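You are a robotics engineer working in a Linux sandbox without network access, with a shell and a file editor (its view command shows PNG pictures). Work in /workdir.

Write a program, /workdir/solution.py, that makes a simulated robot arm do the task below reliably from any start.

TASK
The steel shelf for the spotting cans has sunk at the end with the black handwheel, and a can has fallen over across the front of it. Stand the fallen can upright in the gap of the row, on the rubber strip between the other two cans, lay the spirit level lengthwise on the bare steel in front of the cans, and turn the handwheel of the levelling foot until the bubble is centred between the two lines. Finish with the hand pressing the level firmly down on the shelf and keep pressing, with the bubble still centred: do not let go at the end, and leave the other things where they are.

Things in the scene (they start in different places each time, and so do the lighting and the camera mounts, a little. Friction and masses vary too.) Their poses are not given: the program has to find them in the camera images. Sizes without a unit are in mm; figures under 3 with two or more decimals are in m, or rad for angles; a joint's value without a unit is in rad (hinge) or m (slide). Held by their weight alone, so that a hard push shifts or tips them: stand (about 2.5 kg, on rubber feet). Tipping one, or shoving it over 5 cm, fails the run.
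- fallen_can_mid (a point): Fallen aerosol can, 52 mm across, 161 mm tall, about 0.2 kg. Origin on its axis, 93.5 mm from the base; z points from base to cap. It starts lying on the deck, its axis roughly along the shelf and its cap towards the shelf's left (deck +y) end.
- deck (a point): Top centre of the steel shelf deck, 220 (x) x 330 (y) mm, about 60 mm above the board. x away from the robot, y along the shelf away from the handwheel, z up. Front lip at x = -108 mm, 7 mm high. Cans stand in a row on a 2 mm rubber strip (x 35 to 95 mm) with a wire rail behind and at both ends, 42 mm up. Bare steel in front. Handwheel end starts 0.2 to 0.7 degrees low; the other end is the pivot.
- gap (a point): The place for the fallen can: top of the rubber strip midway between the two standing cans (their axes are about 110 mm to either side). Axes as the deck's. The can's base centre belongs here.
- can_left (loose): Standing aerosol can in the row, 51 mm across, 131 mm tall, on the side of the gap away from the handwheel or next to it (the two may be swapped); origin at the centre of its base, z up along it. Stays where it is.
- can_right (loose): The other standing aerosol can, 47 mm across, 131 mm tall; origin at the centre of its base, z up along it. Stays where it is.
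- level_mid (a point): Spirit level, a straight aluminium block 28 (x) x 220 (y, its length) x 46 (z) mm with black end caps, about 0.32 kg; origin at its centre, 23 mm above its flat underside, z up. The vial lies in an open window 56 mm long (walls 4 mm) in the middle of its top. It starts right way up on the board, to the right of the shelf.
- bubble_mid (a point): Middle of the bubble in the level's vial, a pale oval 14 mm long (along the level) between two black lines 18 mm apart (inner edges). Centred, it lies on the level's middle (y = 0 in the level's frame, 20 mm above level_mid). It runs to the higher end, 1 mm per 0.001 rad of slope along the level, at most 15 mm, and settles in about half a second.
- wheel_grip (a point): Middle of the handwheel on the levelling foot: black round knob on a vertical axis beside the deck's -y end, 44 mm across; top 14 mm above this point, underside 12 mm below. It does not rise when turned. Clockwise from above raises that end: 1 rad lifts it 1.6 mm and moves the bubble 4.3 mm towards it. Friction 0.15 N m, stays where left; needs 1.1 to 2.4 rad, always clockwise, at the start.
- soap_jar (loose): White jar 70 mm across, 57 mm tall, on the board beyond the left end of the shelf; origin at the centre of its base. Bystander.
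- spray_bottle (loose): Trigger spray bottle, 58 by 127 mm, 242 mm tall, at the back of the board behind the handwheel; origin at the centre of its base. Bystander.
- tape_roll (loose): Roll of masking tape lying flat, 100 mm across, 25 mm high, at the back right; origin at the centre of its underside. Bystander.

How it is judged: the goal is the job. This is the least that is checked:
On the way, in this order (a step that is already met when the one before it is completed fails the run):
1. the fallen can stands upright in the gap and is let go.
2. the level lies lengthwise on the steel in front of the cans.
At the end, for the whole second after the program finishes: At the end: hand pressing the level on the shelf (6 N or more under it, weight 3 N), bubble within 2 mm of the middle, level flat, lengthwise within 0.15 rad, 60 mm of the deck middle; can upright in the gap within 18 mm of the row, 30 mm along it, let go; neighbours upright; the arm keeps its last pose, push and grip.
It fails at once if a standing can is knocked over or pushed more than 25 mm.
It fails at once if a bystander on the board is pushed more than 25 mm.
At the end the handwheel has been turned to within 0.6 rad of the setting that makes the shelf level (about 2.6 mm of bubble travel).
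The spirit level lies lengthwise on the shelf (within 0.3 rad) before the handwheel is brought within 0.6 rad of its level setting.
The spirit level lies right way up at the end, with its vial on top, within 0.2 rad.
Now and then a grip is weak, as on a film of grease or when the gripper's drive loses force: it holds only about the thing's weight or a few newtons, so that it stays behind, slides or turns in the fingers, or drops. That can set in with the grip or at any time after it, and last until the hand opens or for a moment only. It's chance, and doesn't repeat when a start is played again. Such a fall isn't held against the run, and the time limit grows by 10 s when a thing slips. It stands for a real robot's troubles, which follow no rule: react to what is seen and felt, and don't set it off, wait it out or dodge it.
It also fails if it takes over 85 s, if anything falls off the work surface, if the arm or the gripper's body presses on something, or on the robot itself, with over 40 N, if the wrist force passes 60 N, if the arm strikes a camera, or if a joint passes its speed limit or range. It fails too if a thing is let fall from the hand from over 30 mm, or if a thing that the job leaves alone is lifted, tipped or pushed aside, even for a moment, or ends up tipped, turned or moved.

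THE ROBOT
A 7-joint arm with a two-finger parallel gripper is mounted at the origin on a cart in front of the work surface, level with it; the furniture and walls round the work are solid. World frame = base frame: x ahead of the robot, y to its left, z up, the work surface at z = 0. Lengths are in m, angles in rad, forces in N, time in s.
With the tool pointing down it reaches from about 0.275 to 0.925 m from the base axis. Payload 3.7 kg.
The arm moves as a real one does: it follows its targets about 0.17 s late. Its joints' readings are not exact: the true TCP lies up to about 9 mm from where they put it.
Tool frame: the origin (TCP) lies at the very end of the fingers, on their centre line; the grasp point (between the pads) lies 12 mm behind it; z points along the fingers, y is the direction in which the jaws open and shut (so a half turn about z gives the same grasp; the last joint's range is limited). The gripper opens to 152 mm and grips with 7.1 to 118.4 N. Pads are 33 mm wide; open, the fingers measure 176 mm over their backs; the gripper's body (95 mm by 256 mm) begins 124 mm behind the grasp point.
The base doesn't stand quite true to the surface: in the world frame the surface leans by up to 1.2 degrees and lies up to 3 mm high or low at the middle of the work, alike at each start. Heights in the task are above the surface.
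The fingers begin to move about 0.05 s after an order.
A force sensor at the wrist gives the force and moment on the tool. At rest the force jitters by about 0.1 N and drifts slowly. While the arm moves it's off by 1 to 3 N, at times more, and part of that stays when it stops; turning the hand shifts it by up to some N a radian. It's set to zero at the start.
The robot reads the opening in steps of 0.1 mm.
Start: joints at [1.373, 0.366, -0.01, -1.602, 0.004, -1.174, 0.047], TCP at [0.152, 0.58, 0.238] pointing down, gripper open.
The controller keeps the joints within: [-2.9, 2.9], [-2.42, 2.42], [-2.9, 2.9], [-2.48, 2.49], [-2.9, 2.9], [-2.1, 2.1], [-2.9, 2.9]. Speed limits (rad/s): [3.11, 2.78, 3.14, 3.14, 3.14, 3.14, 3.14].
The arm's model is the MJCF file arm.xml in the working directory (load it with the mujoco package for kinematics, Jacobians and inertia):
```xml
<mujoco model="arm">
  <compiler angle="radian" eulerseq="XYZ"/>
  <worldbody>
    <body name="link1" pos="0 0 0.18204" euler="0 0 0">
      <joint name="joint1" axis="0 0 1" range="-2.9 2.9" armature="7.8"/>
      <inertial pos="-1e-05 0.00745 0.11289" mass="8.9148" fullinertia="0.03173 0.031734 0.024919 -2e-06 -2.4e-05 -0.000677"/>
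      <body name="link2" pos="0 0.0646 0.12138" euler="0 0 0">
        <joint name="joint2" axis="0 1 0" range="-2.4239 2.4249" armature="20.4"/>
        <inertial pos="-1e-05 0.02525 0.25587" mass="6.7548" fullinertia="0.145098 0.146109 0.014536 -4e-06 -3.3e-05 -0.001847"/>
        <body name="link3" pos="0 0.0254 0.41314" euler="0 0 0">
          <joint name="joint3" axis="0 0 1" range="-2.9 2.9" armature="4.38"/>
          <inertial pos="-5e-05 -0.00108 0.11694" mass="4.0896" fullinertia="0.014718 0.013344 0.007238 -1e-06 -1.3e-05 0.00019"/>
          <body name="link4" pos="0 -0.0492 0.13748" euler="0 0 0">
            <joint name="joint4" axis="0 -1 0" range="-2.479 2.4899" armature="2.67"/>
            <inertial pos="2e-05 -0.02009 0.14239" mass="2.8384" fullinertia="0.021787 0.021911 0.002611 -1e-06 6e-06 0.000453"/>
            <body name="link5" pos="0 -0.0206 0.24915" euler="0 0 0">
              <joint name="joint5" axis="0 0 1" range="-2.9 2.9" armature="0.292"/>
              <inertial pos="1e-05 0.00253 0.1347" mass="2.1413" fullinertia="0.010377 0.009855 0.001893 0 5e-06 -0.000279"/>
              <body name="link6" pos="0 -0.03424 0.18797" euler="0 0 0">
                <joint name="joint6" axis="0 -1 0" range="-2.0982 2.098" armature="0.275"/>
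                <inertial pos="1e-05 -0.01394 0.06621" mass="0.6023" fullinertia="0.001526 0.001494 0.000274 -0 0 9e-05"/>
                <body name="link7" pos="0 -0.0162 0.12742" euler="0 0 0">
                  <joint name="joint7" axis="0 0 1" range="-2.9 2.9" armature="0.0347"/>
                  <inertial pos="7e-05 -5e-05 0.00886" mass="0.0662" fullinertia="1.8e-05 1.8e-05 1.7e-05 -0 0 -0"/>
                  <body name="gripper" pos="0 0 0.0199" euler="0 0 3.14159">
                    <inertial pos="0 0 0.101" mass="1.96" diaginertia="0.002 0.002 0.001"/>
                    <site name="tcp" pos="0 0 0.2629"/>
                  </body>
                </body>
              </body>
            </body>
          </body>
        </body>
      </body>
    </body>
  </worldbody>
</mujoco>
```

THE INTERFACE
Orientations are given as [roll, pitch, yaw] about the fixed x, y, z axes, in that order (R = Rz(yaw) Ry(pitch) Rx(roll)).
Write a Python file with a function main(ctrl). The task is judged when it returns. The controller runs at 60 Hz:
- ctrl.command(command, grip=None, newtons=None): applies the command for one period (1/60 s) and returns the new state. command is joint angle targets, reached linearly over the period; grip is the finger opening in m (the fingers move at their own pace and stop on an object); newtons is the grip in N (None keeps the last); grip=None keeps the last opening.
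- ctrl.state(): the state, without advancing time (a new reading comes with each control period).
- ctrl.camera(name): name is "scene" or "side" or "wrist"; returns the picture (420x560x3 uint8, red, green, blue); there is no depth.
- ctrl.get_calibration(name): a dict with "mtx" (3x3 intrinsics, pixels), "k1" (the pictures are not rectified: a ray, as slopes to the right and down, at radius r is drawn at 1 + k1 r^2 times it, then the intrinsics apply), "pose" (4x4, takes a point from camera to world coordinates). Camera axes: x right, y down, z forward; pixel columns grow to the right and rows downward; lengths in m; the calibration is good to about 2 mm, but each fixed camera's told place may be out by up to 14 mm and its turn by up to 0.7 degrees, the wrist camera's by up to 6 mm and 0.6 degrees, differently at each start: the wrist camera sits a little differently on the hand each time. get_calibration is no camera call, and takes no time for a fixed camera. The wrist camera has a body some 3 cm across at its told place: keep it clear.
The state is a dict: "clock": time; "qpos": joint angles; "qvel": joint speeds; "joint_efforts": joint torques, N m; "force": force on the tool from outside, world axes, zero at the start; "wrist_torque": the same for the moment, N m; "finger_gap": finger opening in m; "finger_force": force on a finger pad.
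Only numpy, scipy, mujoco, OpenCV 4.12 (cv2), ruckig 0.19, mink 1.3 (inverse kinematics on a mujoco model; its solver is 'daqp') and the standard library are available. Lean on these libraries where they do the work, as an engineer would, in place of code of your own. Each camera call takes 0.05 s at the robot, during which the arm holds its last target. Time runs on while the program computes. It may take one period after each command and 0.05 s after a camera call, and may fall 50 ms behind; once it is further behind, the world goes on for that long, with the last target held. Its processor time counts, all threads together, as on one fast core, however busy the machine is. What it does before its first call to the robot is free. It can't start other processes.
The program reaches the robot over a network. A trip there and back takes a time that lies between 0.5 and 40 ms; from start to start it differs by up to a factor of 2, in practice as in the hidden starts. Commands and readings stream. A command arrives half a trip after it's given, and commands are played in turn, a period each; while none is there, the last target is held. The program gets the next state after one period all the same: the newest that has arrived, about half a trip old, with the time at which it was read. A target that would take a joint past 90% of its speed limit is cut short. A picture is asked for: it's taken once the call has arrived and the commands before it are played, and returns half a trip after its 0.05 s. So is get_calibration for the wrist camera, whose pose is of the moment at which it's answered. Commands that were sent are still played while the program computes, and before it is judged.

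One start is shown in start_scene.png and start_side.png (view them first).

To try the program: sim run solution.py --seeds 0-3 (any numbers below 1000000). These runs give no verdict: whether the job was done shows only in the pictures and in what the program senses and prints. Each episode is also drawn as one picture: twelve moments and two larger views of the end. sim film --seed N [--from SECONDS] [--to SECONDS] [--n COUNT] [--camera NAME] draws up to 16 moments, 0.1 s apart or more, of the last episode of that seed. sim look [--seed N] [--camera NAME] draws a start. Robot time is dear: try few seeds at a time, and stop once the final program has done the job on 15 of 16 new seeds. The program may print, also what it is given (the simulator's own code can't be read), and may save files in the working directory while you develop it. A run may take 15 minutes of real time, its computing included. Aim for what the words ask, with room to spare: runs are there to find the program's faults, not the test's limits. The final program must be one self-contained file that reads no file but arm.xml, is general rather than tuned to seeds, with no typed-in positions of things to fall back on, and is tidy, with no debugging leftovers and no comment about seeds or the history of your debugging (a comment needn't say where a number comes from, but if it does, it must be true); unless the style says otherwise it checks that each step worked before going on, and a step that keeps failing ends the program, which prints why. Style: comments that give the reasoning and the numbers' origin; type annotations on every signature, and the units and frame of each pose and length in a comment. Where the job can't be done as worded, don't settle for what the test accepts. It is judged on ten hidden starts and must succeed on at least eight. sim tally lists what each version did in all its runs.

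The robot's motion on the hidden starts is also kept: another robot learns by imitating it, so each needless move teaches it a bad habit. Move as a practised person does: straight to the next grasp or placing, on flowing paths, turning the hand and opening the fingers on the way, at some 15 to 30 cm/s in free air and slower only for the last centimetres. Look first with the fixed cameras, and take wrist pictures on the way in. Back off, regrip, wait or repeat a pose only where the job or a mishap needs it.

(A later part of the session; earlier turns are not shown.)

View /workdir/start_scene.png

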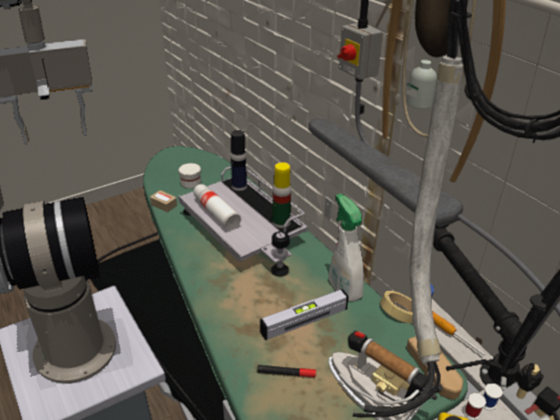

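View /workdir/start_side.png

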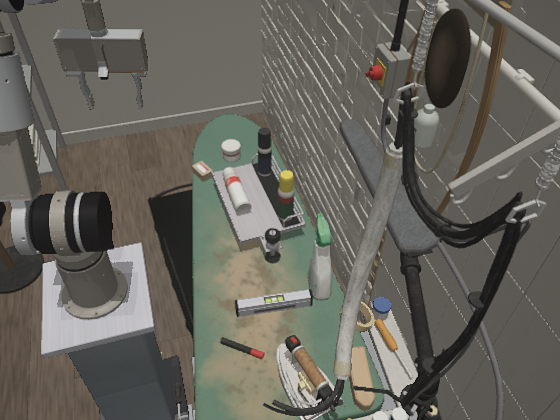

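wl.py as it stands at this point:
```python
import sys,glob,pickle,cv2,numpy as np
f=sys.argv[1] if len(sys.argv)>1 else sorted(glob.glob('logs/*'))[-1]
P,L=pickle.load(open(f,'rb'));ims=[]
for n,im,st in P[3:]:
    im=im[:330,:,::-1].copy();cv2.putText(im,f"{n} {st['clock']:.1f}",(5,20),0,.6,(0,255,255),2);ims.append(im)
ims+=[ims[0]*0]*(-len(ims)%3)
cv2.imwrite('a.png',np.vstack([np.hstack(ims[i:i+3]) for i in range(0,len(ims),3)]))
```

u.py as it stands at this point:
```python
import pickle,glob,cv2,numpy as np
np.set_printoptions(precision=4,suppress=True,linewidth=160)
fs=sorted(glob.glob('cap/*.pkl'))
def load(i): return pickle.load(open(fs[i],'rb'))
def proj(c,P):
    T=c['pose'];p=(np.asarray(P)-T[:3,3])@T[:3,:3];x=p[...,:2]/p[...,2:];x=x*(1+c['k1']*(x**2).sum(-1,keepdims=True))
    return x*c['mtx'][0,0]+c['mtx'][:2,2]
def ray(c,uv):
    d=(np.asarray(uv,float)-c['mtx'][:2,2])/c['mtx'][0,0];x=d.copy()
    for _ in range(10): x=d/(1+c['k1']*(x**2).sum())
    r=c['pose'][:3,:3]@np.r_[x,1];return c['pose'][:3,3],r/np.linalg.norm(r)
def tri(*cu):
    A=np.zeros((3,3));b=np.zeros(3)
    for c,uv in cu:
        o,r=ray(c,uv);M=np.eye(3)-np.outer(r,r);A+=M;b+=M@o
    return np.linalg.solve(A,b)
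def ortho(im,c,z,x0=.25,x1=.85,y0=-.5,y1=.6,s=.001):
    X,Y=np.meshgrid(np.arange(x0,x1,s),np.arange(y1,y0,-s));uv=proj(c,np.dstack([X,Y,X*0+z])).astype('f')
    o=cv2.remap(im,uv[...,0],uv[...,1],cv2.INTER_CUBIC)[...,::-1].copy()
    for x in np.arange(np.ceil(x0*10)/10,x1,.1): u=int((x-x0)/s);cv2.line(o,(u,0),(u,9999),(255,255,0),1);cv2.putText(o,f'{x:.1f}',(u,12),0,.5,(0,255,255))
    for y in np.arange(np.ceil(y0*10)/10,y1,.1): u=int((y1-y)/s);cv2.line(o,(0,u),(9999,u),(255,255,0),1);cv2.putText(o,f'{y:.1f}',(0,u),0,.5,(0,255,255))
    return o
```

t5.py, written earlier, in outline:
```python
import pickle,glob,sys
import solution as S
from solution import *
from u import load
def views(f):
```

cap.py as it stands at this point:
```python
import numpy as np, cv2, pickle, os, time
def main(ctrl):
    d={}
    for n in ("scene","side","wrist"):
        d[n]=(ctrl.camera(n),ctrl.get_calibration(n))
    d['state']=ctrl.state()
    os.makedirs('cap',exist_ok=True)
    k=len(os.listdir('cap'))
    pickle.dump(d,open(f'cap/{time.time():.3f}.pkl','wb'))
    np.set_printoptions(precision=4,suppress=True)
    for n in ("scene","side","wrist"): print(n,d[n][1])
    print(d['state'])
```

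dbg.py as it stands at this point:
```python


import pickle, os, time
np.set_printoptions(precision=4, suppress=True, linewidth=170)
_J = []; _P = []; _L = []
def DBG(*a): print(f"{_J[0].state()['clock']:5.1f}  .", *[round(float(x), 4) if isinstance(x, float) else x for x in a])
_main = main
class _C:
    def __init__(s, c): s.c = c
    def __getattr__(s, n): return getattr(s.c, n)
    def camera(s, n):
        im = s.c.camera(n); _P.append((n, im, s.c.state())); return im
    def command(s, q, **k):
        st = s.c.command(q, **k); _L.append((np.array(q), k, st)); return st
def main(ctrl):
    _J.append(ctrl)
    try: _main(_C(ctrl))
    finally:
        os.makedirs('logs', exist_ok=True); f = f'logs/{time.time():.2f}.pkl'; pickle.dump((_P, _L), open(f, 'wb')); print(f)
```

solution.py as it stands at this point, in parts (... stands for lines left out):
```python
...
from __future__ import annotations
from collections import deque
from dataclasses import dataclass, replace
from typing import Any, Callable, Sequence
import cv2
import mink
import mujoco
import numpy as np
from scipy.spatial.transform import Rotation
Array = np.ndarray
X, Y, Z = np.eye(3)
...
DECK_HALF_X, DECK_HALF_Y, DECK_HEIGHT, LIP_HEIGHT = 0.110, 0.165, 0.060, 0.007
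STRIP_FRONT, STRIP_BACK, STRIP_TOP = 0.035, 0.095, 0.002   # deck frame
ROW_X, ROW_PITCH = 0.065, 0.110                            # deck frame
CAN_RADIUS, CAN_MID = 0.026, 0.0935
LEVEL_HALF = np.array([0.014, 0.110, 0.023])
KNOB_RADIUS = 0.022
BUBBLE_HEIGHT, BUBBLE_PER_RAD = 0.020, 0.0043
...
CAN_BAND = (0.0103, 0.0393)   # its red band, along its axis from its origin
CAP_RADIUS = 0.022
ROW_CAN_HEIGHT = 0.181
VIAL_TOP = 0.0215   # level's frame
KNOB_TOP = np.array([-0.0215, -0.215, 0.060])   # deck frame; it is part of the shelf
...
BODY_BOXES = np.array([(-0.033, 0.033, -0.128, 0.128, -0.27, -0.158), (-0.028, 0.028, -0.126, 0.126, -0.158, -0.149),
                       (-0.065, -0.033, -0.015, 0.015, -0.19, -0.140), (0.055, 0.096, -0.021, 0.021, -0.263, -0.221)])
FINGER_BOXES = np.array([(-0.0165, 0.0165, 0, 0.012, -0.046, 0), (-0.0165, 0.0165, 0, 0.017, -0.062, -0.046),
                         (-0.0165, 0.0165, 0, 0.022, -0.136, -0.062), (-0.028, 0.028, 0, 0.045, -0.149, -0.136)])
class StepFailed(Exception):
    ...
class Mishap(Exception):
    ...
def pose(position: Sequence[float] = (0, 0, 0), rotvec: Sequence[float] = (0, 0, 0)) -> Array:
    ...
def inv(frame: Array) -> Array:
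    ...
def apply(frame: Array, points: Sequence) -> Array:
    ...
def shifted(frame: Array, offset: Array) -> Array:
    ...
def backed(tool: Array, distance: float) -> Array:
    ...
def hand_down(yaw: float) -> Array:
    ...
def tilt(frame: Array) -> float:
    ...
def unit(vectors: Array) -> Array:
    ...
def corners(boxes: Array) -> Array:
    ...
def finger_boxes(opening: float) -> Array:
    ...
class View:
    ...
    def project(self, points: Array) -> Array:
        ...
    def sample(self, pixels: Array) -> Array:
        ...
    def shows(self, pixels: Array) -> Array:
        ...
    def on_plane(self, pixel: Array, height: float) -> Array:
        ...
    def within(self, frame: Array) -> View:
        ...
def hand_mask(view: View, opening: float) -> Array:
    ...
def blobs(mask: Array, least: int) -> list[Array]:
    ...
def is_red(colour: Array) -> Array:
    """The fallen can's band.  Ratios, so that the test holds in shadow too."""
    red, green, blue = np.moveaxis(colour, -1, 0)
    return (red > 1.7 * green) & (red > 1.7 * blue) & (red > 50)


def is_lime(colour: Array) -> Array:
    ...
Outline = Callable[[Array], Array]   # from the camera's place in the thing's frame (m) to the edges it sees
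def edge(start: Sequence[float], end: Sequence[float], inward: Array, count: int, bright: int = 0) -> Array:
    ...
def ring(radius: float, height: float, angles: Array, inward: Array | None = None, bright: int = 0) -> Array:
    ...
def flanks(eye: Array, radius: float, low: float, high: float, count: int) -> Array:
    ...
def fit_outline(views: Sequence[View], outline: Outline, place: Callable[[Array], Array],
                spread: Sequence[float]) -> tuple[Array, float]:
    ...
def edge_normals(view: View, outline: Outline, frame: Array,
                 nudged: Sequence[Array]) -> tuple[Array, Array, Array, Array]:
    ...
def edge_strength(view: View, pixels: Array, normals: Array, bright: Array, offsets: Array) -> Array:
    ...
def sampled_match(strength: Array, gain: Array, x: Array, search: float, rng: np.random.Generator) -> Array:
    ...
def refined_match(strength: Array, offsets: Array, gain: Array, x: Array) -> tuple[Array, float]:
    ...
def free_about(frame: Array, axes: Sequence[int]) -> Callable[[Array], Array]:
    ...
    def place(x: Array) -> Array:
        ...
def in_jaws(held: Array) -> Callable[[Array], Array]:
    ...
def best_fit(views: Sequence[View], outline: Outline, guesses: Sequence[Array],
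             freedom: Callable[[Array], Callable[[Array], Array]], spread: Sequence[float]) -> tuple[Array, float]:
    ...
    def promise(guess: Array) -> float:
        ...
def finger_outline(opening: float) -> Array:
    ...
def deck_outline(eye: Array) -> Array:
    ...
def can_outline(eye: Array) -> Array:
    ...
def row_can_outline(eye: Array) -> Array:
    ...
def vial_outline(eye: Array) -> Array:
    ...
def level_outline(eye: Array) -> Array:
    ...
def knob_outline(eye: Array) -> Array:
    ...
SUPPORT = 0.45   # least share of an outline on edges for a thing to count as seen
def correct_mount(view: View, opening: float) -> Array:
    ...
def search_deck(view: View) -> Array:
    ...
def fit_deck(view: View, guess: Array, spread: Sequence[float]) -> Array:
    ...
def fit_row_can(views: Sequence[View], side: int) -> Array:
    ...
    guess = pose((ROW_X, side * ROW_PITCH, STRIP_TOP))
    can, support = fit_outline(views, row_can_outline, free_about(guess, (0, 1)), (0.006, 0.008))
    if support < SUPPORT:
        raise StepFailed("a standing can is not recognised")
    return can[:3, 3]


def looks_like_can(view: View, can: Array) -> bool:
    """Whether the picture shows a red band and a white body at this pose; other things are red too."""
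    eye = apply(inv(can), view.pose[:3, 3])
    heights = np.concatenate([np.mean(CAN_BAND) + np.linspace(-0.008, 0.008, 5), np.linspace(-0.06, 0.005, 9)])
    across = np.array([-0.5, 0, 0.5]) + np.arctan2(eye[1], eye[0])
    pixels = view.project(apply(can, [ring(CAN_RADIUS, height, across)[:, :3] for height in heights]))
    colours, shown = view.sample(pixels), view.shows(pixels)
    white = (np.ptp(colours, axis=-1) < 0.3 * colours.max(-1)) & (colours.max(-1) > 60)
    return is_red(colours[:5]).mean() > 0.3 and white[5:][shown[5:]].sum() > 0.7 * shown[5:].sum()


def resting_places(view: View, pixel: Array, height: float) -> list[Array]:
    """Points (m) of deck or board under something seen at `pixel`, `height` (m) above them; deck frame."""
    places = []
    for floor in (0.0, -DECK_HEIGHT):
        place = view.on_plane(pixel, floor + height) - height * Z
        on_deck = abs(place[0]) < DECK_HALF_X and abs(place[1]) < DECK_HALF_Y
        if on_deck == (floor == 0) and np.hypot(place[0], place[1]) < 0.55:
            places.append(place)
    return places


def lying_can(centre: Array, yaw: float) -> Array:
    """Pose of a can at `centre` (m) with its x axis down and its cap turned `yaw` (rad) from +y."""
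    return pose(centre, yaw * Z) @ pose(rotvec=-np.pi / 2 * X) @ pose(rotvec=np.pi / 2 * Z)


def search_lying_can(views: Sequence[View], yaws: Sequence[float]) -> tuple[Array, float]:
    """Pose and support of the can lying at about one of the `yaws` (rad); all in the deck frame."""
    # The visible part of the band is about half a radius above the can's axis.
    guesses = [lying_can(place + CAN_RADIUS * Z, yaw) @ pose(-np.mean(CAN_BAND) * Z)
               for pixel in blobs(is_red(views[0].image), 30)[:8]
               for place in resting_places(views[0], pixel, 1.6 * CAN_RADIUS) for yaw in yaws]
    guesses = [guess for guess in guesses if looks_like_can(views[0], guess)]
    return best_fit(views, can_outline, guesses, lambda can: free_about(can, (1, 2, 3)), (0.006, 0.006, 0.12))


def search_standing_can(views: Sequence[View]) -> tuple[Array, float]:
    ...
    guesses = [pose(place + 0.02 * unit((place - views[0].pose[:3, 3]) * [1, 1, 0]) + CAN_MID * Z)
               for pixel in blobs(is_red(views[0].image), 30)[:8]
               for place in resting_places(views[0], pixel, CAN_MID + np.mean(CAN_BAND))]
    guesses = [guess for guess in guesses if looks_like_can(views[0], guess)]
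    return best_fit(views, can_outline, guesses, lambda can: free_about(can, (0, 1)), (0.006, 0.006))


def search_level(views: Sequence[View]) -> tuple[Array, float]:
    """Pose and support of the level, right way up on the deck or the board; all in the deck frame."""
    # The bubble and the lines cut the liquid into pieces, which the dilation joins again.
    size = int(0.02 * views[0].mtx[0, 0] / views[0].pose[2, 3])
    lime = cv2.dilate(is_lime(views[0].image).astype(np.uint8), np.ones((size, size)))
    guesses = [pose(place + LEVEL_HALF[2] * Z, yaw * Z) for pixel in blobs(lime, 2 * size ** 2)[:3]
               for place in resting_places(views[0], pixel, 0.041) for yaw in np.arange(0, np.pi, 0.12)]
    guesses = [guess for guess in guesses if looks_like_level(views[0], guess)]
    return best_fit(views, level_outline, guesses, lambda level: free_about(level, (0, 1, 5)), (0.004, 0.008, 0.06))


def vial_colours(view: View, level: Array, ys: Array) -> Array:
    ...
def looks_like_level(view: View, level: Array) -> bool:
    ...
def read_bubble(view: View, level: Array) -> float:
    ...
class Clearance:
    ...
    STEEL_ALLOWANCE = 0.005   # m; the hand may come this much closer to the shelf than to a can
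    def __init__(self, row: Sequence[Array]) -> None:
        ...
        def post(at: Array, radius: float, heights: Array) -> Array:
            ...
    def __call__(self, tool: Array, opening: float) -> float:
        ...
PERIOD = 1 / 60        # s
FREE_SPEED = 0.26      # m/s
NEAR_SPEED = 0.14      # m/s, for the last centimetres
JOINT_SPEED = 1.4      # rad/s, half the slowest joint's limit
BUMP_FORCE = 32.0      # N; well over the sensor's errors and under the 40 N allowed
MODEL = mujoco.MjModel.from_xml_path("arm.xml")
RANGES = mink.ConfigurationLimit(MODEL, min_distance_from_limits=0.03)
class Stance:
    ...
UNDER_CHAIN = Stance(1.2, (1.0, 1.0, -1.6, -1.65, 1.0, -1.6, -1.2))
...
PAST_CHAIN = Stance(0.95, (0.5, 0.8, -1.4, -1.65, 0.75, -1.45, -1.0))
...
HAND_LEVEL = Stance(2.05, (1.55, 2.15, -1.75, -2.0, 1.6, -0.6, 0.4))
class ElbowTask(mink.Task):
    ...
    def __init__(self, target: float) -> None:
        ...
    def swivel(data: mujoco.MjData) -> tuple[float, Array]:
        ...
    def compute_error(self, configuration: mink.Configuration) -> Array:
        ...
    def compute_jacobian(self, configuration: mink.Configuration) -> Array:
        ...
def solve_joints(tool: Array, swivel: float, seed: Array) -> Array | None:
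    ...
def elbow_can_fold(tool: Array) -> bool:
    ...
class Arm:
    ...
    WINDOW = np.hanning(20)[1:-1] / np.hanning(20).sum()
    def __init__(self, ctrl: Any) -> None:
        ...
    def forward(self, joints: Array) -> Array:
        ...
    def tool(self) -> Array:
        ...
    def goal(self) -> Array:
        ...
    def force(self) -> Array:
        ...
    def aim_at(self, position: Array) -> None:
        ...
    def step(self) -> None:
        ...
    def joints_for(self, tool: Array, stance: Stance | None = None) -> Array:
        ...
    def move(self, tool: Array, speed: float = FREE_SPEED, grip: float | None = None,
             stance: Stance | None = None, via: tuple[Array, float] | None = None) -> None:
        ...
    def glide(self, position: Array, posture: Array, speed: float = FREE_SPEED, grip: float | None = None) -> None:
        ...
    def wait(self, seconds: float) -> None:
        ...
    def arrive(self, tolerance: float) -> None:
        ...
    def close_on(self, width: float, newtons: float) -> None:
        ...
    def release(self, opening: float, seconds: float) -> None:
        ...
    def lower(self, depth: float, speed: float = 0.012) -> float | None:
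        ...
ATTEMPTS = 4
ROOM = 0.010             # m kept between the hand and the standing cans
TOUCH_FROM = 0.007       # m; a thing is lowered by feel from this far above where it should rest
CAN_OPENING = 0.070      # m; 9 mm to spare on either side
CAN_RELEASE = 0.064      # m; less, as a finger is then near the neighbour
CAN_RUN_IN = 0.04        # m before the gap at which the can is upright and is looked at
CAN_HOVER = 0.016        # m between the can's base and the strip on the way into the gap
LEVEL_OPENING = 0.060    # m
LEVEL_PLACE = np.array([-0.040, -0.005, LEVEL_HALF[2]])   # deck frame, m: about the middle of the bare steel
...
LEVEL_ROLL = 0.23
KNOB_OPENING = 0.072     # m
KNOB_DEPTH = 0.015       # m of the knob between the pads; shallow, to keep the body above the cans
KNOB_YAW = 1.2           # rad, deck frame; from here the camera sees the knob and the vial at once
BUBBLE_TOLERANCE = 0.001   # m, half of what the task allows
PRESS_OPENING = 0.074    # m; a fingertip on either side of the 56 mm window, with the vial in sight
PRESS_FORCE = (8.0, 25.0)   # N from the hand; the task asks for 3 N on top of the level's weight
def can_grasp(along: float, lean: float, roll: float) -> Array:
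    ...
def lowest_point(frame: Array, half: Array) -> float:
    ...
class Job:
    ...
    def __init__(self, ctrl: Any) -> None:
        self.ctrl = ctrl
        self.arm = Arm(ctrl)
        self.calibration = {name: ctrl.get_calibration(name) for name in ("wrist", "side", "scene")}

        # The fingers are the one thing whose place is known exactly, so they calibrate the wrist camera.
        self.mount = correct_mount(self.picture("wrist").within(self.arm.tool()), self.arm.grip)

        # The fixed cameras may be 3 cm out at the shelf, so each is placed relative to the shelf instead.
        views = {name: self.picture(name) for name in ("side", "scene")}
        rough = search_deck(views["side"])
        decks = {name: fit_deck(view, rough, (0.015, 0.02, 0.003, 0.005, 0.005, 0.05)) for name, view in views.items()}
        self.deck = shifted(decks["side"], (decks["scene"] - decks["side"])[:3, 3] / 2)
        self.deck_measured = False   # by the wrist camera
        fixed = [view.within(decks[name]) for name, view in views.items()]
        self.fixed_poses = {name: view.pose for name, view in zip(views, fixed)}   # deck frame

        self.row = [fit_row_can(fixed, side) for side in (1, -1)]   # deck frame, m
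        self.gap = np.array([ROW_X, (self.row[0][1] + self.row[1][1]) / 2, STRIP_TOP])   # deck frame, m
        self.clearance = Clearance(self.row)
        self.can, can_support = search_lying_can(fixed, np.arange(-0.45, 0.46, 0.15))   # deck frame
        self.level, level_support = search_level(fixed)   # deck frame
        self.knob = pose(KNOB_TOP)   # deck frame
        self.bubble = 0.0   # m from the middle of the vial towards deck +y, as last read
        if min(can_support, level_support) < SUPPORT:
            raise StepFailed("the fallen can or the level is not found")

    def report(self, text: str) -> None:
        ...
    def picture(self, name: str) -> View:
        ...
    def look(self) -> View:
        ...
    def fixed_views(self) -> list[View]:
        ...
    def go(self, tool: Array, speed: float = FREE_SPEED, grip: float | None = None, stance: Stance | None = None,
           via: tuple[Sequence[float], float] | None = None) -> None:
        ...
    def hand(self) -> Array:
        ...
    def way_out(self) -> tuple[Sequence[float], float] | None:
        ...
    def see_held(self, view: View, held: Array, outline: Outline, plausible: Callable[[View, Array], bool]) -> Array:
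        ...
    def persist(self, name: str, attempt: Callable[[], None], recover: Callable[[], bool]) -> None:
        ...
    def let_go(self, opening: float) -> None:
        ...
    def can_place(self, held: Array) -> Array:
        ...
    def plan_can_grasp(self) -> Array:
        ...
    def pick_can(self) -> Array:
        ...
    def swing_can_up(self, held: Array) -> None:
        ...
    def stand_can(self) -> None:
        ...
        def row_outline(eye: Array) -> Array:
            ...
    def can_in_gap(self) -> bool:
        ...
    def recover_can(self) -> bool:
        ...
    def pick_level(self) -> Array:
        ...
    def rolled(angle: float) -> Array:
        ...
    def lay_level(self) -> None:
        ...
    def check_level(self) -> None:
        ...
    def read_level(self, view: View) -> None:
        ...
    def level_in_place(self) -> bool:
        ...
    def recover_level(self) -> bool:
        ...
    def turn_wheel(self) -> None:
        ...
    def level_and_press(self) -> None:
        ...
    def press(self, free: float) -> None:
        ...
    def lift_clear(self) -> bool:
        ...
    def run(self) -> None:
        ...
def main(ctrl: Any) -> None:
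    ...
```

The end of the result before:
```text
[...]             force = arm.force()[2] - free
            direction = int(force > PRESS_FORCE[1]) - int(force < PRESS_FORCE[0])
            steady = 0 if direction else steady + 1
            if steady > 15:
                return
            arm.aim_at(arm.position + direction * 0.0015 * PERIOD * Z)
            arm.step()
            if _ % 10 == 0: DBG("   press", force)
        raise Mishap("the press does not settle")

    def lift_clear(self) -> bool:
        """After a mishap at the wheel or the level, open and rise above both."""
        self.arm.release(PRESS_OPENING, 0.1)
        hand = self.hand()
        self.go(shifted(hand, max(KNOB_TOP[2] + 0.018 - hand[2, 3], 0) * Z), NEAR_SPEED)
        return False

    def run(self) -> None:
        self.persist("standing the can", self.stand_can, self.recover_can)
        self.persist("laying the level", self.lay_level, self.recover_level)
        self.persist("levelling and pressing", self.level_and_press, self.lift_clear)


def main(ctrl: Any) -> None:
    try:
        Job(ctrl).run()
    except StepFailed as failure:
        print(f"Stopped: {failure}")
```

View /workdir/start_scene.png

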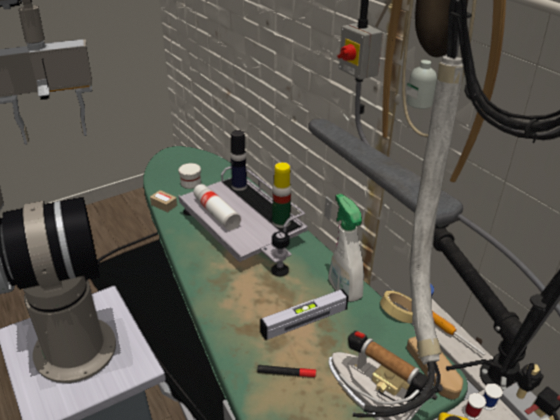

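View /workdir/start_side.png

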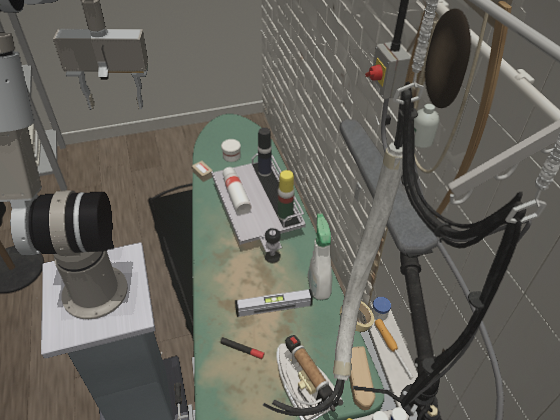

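```bash
cd /workdir && python wl.py logs/1799224498.73.pkl && cp a.png b.png && python wl.py logs/1799224483.83.pkl; cat > t8.py <<'E'
import pickle,sys,time
import numpy as np
import src as S
from u import load,fs
np.set_printoptions(precision=3,suppress=True,linewidth=170)
S.DBG=lambda *a:None
class C:
    def __init__(s,d): s.d=d
    def state(s): return s.d['state']
    def camera(s,n): return s.d[n][0]
    def get_calibration(s,n): return s.d[n][1]
def job(i): return S.Job(C(load(i)))
if __name__=='__main__':
  for i in range(len(fs)):
    t=time.process_time()
    try: j=job(i)
    except S.StepFailed as e: print(i,e);continue
    print(i,j.can[:3,3],j.can[:3,2],j.level[:3,3],round(time.process_time()-t,2))
E
python t8.py
```

View /workdir/b.png

View /workdir/a.png

```text
0 [-0.048 -0.021  0.026] [0.065 0.998 0.   ] [ 0.01  -0.357 -0.037] 0.2
1 [-0.063  0.025  0.026] [0.01 1.   0.  ] [-0.142 -0.41  -0.037] 0.2
2 [-0.073  0.011  0.026] [-0.113  0.994  0.   ] [-0.062 -0.339 -0.037] 0.2
3 [-0.069  0.017  0.026] [-0.003  1.     0.   ] [ 0.028 -0.348 -0.037] 0.18
4 [-0.074  0.034  0.026] [-0.05   0.999  0.   ] [-0.055 -0.413 -0.037] 0.23
5 [-0.058  0.024  0.026] [0.012 1.    0.   ] [-0.107 -0.386 -0.037] 0.25
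6 [-0.078  0.036  0.026] [-0.045  0.999  0.   ] [-0.08  -0.381 -0.037] 0.21
7 [-0.076  0.029  0.026] [-0.057  0.998  0.   ] [ 0.004 -0.367 -0.037] 0.21
8 [-0.069 -0.013  0.026] [0.048 0.999 0.   ] [-0.104 -0.412 -0.037] 0.24
9 [-0.076  0.029  0.026] [-0.068  0.998  0.   ] [-0.119 -0.339 -0.037] 0.19
10 [-0.07   0.025  0.026] [-0.108  0.994  0.   ] [-0.072 -0.349 -0.037] 0.19
11 [0.069 0.116 0.026] [0.328 0.945 0.   ] [ 0.026 -0.375 -0.037] 0.2
```

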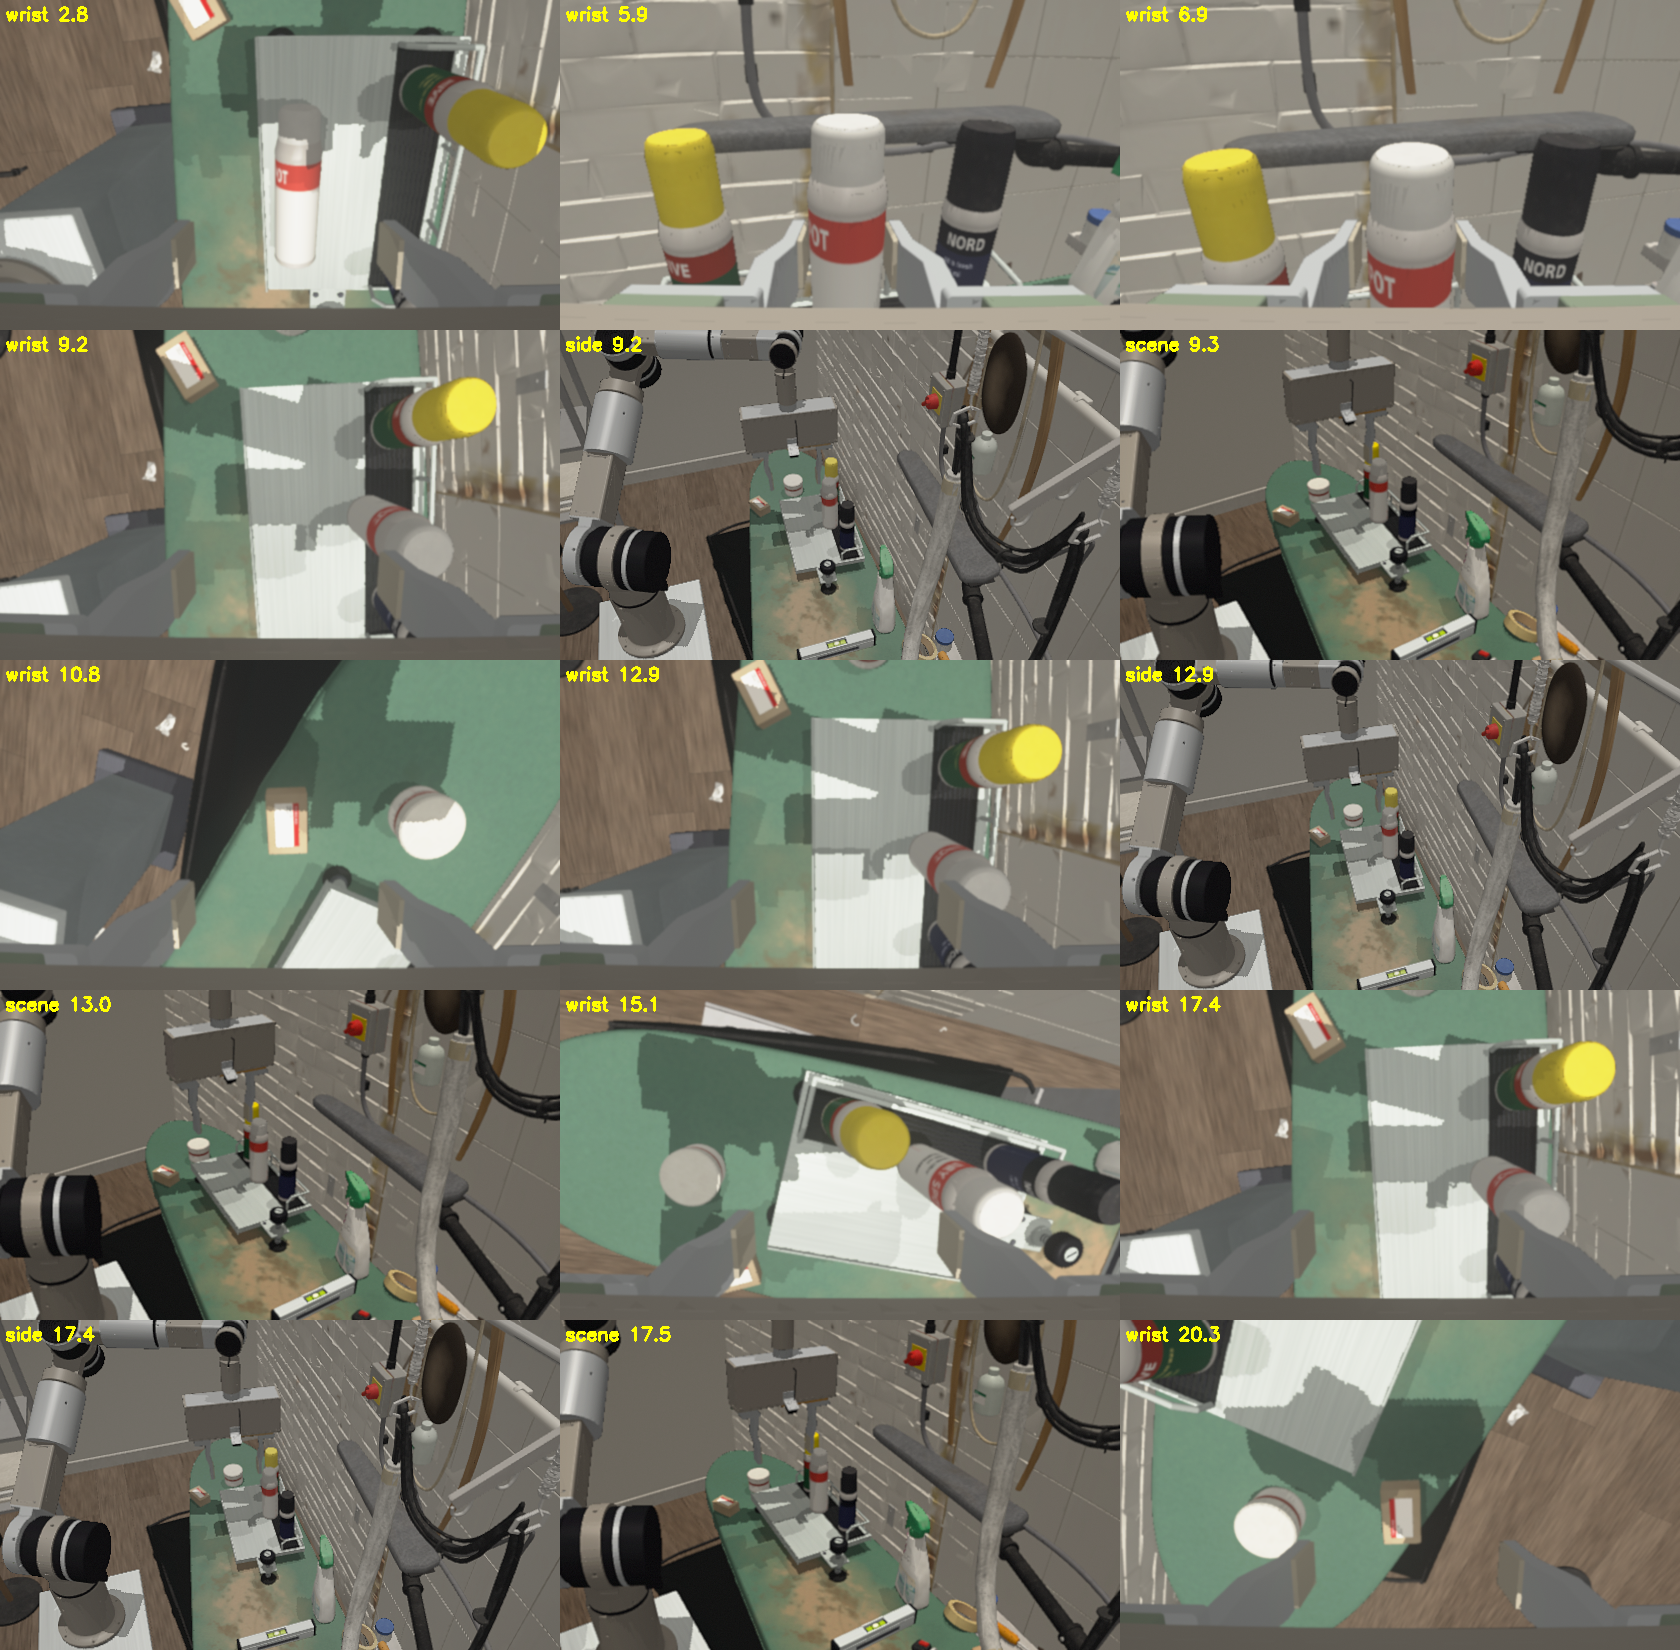

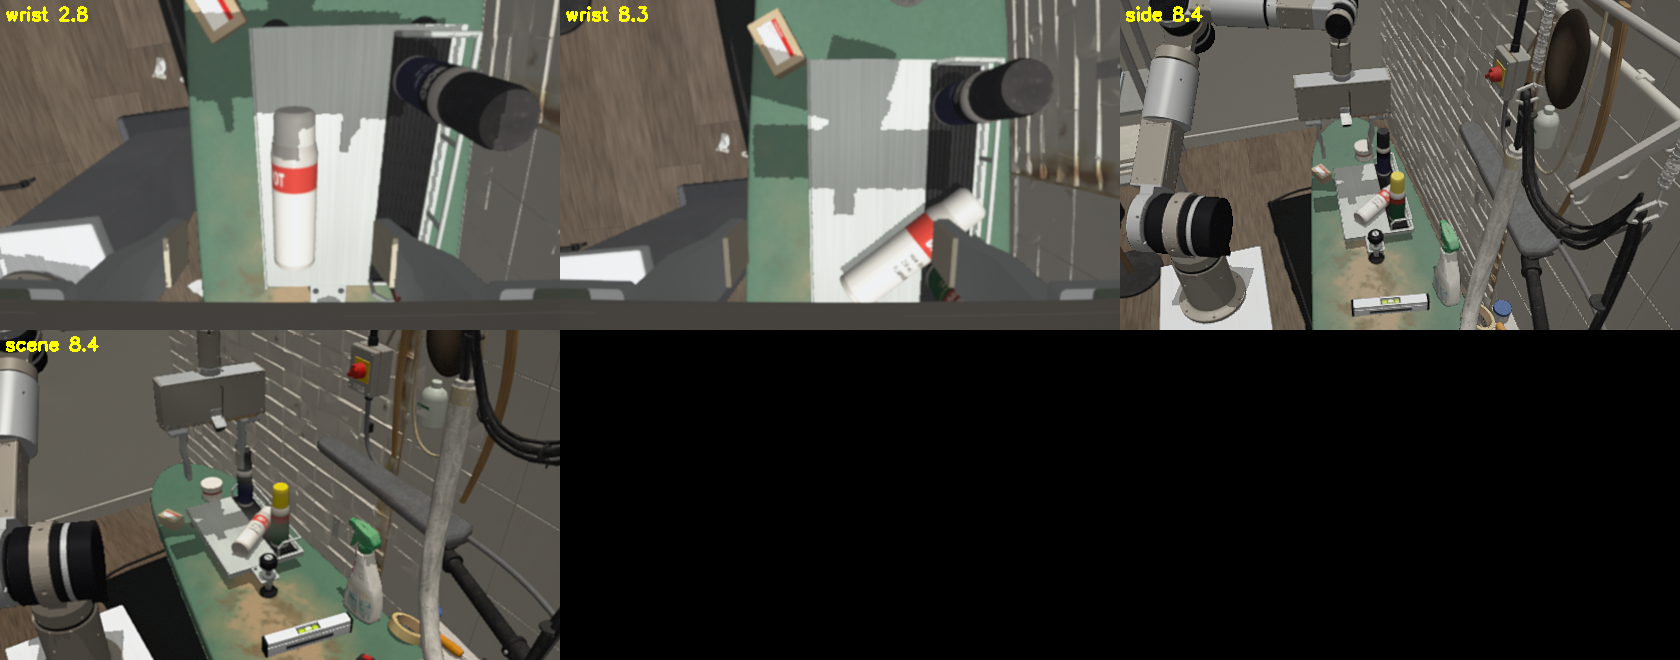

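```bash
cd /workdir && cp src.py src_v1.py && cat > ed1.py <<'E'
s=open('src.py').read()
def rep(a,b):
    global s
    assert s.count(a)==1,(s.count(a),a)
    s=s.replace(a,b)
def between(a,b,new):
    global s
    i=s.index(a);j=s.index(b,i);s=s[:i]+new+s[j:]
rep('''    """The fallen can's band.  Ratios, so that the test holds in shadow too."""''','''    """The fallen can's band, also in shadow or paled by glare; the browns of the board have too little blue."""''')
rep("    return (red > 1.7 * green) & (red > 1.7 * blue) & (red > 50)","    return (red > 1.3 * green) & (red - green > 2.5 * np.abs(green - blue)) & (red > 50)")
between("def looks_like_can(","def resting_places",'''def can_likeness(views: Sequence[View], can: Array) -> float:
    """How well (0..1) the pictures show a white can with a red band at this pose.

    The yellow can and a small box have red and white on them too, but not in this pattern from all sides.
    """
    heights = np.concatenate([np.mean(CAN_BAND) + np.linspace(-0.008, 0.008, 5),
                              np.linspace(-0.08, 0.0, 7), (0.05, 0.065, 0.08)])[:, None, None]
    scores = []
    for view in views:
        eye = apply(inv(can), view.pose[:3, 3])
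        across = ring(CAN_RADIUS, 0, np.arctan2(eye[1], eye[0]) + np.linspace(-0.6, 0.6, 4))[:, :3]
        pixels = view.project(apply(can, across + heights * Z))
        colours, shown = view.sample(pixels), view.shows(pixels)
        white = (np.ptp(colours, axis=-1) < 0.25 * colours.max(-1)) & (colours.max(-1) > 60)
        if shown[:5].any() and shown[5:].any():
            # White lettering takes up as much as half of the band.
            scores.append(min(2 * is_red(colours[:5])[shown[:5]].mean(), 1) * white[5:][shown[5:]].mean() ** 2)
    return float(np.mean(scores)) if scores else 0.0


def looks_like_can(view: View, can: Array) -> bool:
    return can_likeness([view], can) > 0.4


''')
between("def search_lying_can(","def search_level",'''def search_can(views: Sequence[View], yaws: Sequence[float]) -> tuple[Array, float]:
    """The fallen can, standing or lying at about one of the `yaws` (rad); all in the deck frame.

    Returns its pose, and its outline's support times its likeness.
    """
    lying, standing = [], []
    for view in views:
        for pixel in blobs(is_red(view.image), 30)[:8]:
            # What is seen of the band lies about half a radius nearer to the camera than the axis.
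            lying += [lying_can(place + CAN_RADIUS * Z, yaw) @ pose(-np.mean(CAN_BAND) * Z)
                      for place in resting_places(view, pixel, 1.6 * CAN_RADIUS) for yaw in yaws]
            standing += [pose(place + 0.02 * unit((place - view.pose[:3, 3]) * [1, 1, 0]) + CAN_MID * Z)
                         for place in resting_places(view, pixel, CAN_MID + np.mean(CAN_BAND))]
    fits = []
    # A lying can may have one end up on the strip or the rail.
    for guesses, axes, spread in ((lying, (0, 1, 2, 3, 4), (0.002, 0.006, 0.006, 0.12, 0.03)),
                                  (standing, (0, 1), (0.006, 0.006))):
        likely = sorted(guesses, key=lambda guess: can_likeness(views, guess))[-10:]
        can, support = best_fit(views, can_outline, likely, lambda guess: free_about(guess, axes), spread)
        fits.append((can, support * can_likeness(views, can)))
    return max(fits, key=lambda fit: fit[1])


''')
rep("search_lying_can(fixed, np.arange(-0.45, 0.46, 0.15))","search_can(fixed, np.arange(-0.45, 0.46, 0.15))")
open('src.py','w').write(s)
E
python ed1.py; sed -i 's/j.can\[:3,2\],/j.can[:3,2],S.can_likeness([S.replace(j.picture(n),pose=p) for n,p in j.fixed_poses.items()],j.can),/' t8.py; sed -i 's/S.DBG=lambda \*a:None/S.DBG=lambda *a:print(a[3],end=" ") if a[0]=="start" else None/' t8.py; python t8.py
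cat > t9.py <<'E'
import pickle,sys,time,numpy as np
import src as S
from t8 import C,load
from t5 import TOLD
S.DBG=lambda *a:None
def job(f):
    P,L=pickle.load(open(f,'rb'));d0=load(0)
    d={n:(im,d0[n][1]) for n,im,st in P[:3]};d['state']=P[0][2]
    a=S.Arm(C(d));d['wrist']=(d['wrist'][0],dict(d0['wrist'][1],pose=a.tool()@TOLD))
    return S.Job(C(d)),P
for f in sys.argv[1:]:
    j,P=job(f);print(f,j.can[:3,3])
    def wv(im,st):
        c=j.calibration['wrist'];v=S.View(im.astype('f'),c['mtx'],c['k1'],j.mount)
        return S.replace(v,pose=S.inv(j.deck)@j.arm.forward(st['qpos'])@j.mount,hidden=S.hand_mask(v,st['finger_gap']))
    b=S.fit_deck(wv(*P[3][1:]),np.eye(4),(0.012, 0.012, 0.004, 0.012, 0.012, 0.02));j.deck=j.deck@b
    for i,(n,im,st) in enumerate(P):
        if n=='side' and i>3:
            V=[wv(*P[i-1][1:])]+[S.View(P[i+k][1].astype('f'),j.calibration[m]['mtx'],j.calibration[m]['k1'],j.fixed_poses[m]) for k,m in enumerate(('side','scene'))]
            t=time.process_time();c,s=S.search_can(V,np.arange(-np.pi,np.pi,.2));print(st['clock'],c[:3,3],c[:3,2],s,[round(S.can_likeness([v],c),2) for v in V],time.process_time()-t)
E
python t9.py logs/1799224498.73.pkl logs/1799224483.83.pkl
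```

```text
0.9635416666666666 0 [-0.047 -0.019  0.025] [0.062 0.998 0.   ] 1.0 [ 0.01  -0.357 -0.037] 0.25
0.9791666666666666 1 [-0.063  0.026  0.026] [0.011 1.    0.002] 1.0 [-0.142 -0.41  -0.037] 0.24
0.9479166666666666 2 [-0.076  0.007  0.029] [-0.09   0.996 -0.003] 1.0 [-0.062 -0.339 -0.037] 0.25
0.9583333333333334 3 [-0.068  0.02   0.023] [-0.006  1.     0.022] 1.0 [ 0.028 -0.348 -0.037] 0.25
0.96875 4 [-0.074  0.034  0.026] [-0.059  0.998  0.011] 1.0 [-0.055 -0.413 -0.037] 0.28
0.9427083333333334 5 [-0.062  0.021  0.027] [0.037 0.999 0.027] 1.0 [-0.107 -0.386 -0.037] 0.26
0.9479166666666666 6 [-0.078  0.035  0.027] [-0.048  0.999  0.005] 1.0 [-0.08  -0.381 -0.037] 0.24
0.9635416666666666 7 [-0.076  0.029  0.025] [-0.059  0.998  0.014] 1.0 [ 0.004 -0.367 -0.037] 0.23
0.9549934895833333 8 [-0.068 -0.011  0.023] [0.038 0.999 0.029] 0.9753125 [-0.104 -0.412 -0.037] 0.26
0.875 9 [-0.077  0.027  0.026] [-0.066  0.998  0.005] 1.0 [-0.119 -0.339 -0.037] 0.22
0.9791666666666666 10 [-0.071  0.022  0.027] [-0.102  0.995  0.012] 1.0 [-0.072 -0.349 -0.037] 0.25
0.8958333333333334 11 [-0.066 -0.006  0.026] [-0.071  0.997 -0.008] 1.0 [ 0.026 -0.375 -0.037] 0.25
Traceback (most recent call last):
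  File "/workdir/t9.py", line 12, in <module>
    j,P=job(f);print(f,j.can[:3,3])
        ~~~^^^
  File "/workdir/t9.py", line 10, in job
    return S.Job(C(d)),P
           ~~~~~^^^^^^
  File "/workdir/src.py", line 893, in __init__
    raise StepFailed("the fallen can or the level is not found")
src.StepFailed: the fallen can or the level is not found
```

```bash
cd /workdir && python - <<'E'
s=open('src.py').read()
a='''    # A lying can may have one end up on the strip or the rail.
    for guesses, axes, spread in ((lying, (0, 1, 2, 3, 4), (0.002, 0.006, 0.006, 0.12, 0.03)),
                                  (standing, (0, 1), (0.006, 0.006))):
'''
assert a in s
s=s.replace(a,'''    for guesses, axes, spread in ((lying, (1, 2, 3), (0.006, 0.006, 0.12)), (standing, (0, 1), (0.006, 0.006))):
''')
open('src.py','w').write(s)
d=open('dbg.py').read()
d=d.replace("pickle.dump((_P, _L), open(f, 'wb'))","pickle.dump((_P, _L), open(f, 'wb')); pickle.dump(_K, open(f.replace('logs/','cal/'), 'wb'))").replace("_J = [];","_K = {}; _J = [];").replace("    def camera(s, n):","    def get_calibration(s, n):\n        _K[n] = s.c.get_calibration(n); return _K[n]\n    def camera(s, n):")
open('dbg.py','w').write(d)
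E
mkdir -p cal; sim run cap.py --seeds 12 >/dev/null; sim run cap.py --seeds 13 > /dev/null; ls cap | wc -l
sed -i 's/def job(f):/def job(f,k):/; s/d0=load(0)/d0=load(k)/; s/^for f in sys.argv\[1:\]:/for f,k in zip(sys.argv[1:],(13,12)):/; s/job(f);print/job(f,k);print/' t9.py; python t9.py logs/1799224498.73.pkl logs/1799224483.83.pkl; python t8.py
```

```text
14
logs/1799224498.73.pkl [-0.07  0.    0.03]
9.2417 [0.04 0.01 0.09] [0. 0. 1.] 0.989010989010989 [1.0, 1.0, 1.0] 0.2618600120000001
12.95 [0.04 0.   0.09] [0. 0. 1.] 0.955719557195572 [1.0, 1.0, 1.0] 0.2719926589999999
17.4333 [0.04 0.   0.09] [0. 0. 1.] 0.9672727272727273 [1.0, 1.0, 1.0] 0.25689990800000007
logs/1799224483.83.pkl [-0.07 -0.01  0.03]
8.3833 [ 0.02 -0.06  0.03] [0.77 0.64 0.  ] 0.7248431467181468 [1.0, 0.6, 0.9] 0.27096923800000017
0.9322916666666666 0 [-0.048 -0.02   0.026] [0.063 0.998 0.   ] 1.0 [ 0.01  -0.357 -0.037] 0.27
0.9739583333333334 1 [-0.063  0.025  0.026] [0.008 1.    0.   ] 1.0 [-0.142 -0.41  -0.037] 0.25
0.96875 2 [-0.074  0.011  0.026] [-0.111  0.994  0.   ] 1.0 [-0.062 -0.339 -0.037] 0.24
0.9375 3 [-0.069  0.018  0.026] [-0.003  1.     0.   ] 1.0 [ 0.028 -0.348 -0.037] 0.23
0.9499137369791667 4 [-0.074  0.034  0.026] [-0.052  0.999  0.   ] 0.9753125 [-0.055 -0.413 -0.037] 0.25
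0.90625 5 [-0.061  0.022  0.026] [0.048 0.999 0.   ] 1.0 [-0.107 -0.386 -0.037] 0.26
0.9322916666666666 6 [-0.078  0.036  0.026] [-0.044  0.999  0.   ] 1.0 [-0.08  -0.381 -0.037] 0.23
0.9479166666666666 7 [-0.076  0.029  0.026] [-0.055  0.998  0.   ] 1.0 [ 0.004 -0.367 -0.037] 0.23
0.9270833333333334 8 [-0.069 -0.014  0.026] [0.055 0.998 0.   ] 1.0 [-0.104 -0.412 -0.037] 0.26
0.9166666666666666 9 [-0.076  0.028  0.026] [-0.065  0.998  0.   ] 1.0 [-0.119 -0.339 -0.037] 0.24
0.9635416666666666 10 [-0.071  0.024  0.026] [-0.092  0.996  0.   ] 1.0 [-0.072 -0.349 -0.037] 0.24
0.8802083333333334 11 [-0.066 -0.006  0.026] [-0.074  0.997  0.   ] 1.0 [ 0.026 -0.375 -0.037] 0.25
0.9583333333333334 12 [-0.07  -0.008  0.026] [0.041 0.999 0.   ] 1.0 [-0.011 -0.401 -0.037] 0.26
0.953125 13 [-0.07   0.003  0.026] [0.055 0.998 0.   ] 1.0 [-0.044 -0.436 -0.037] 0.25
```

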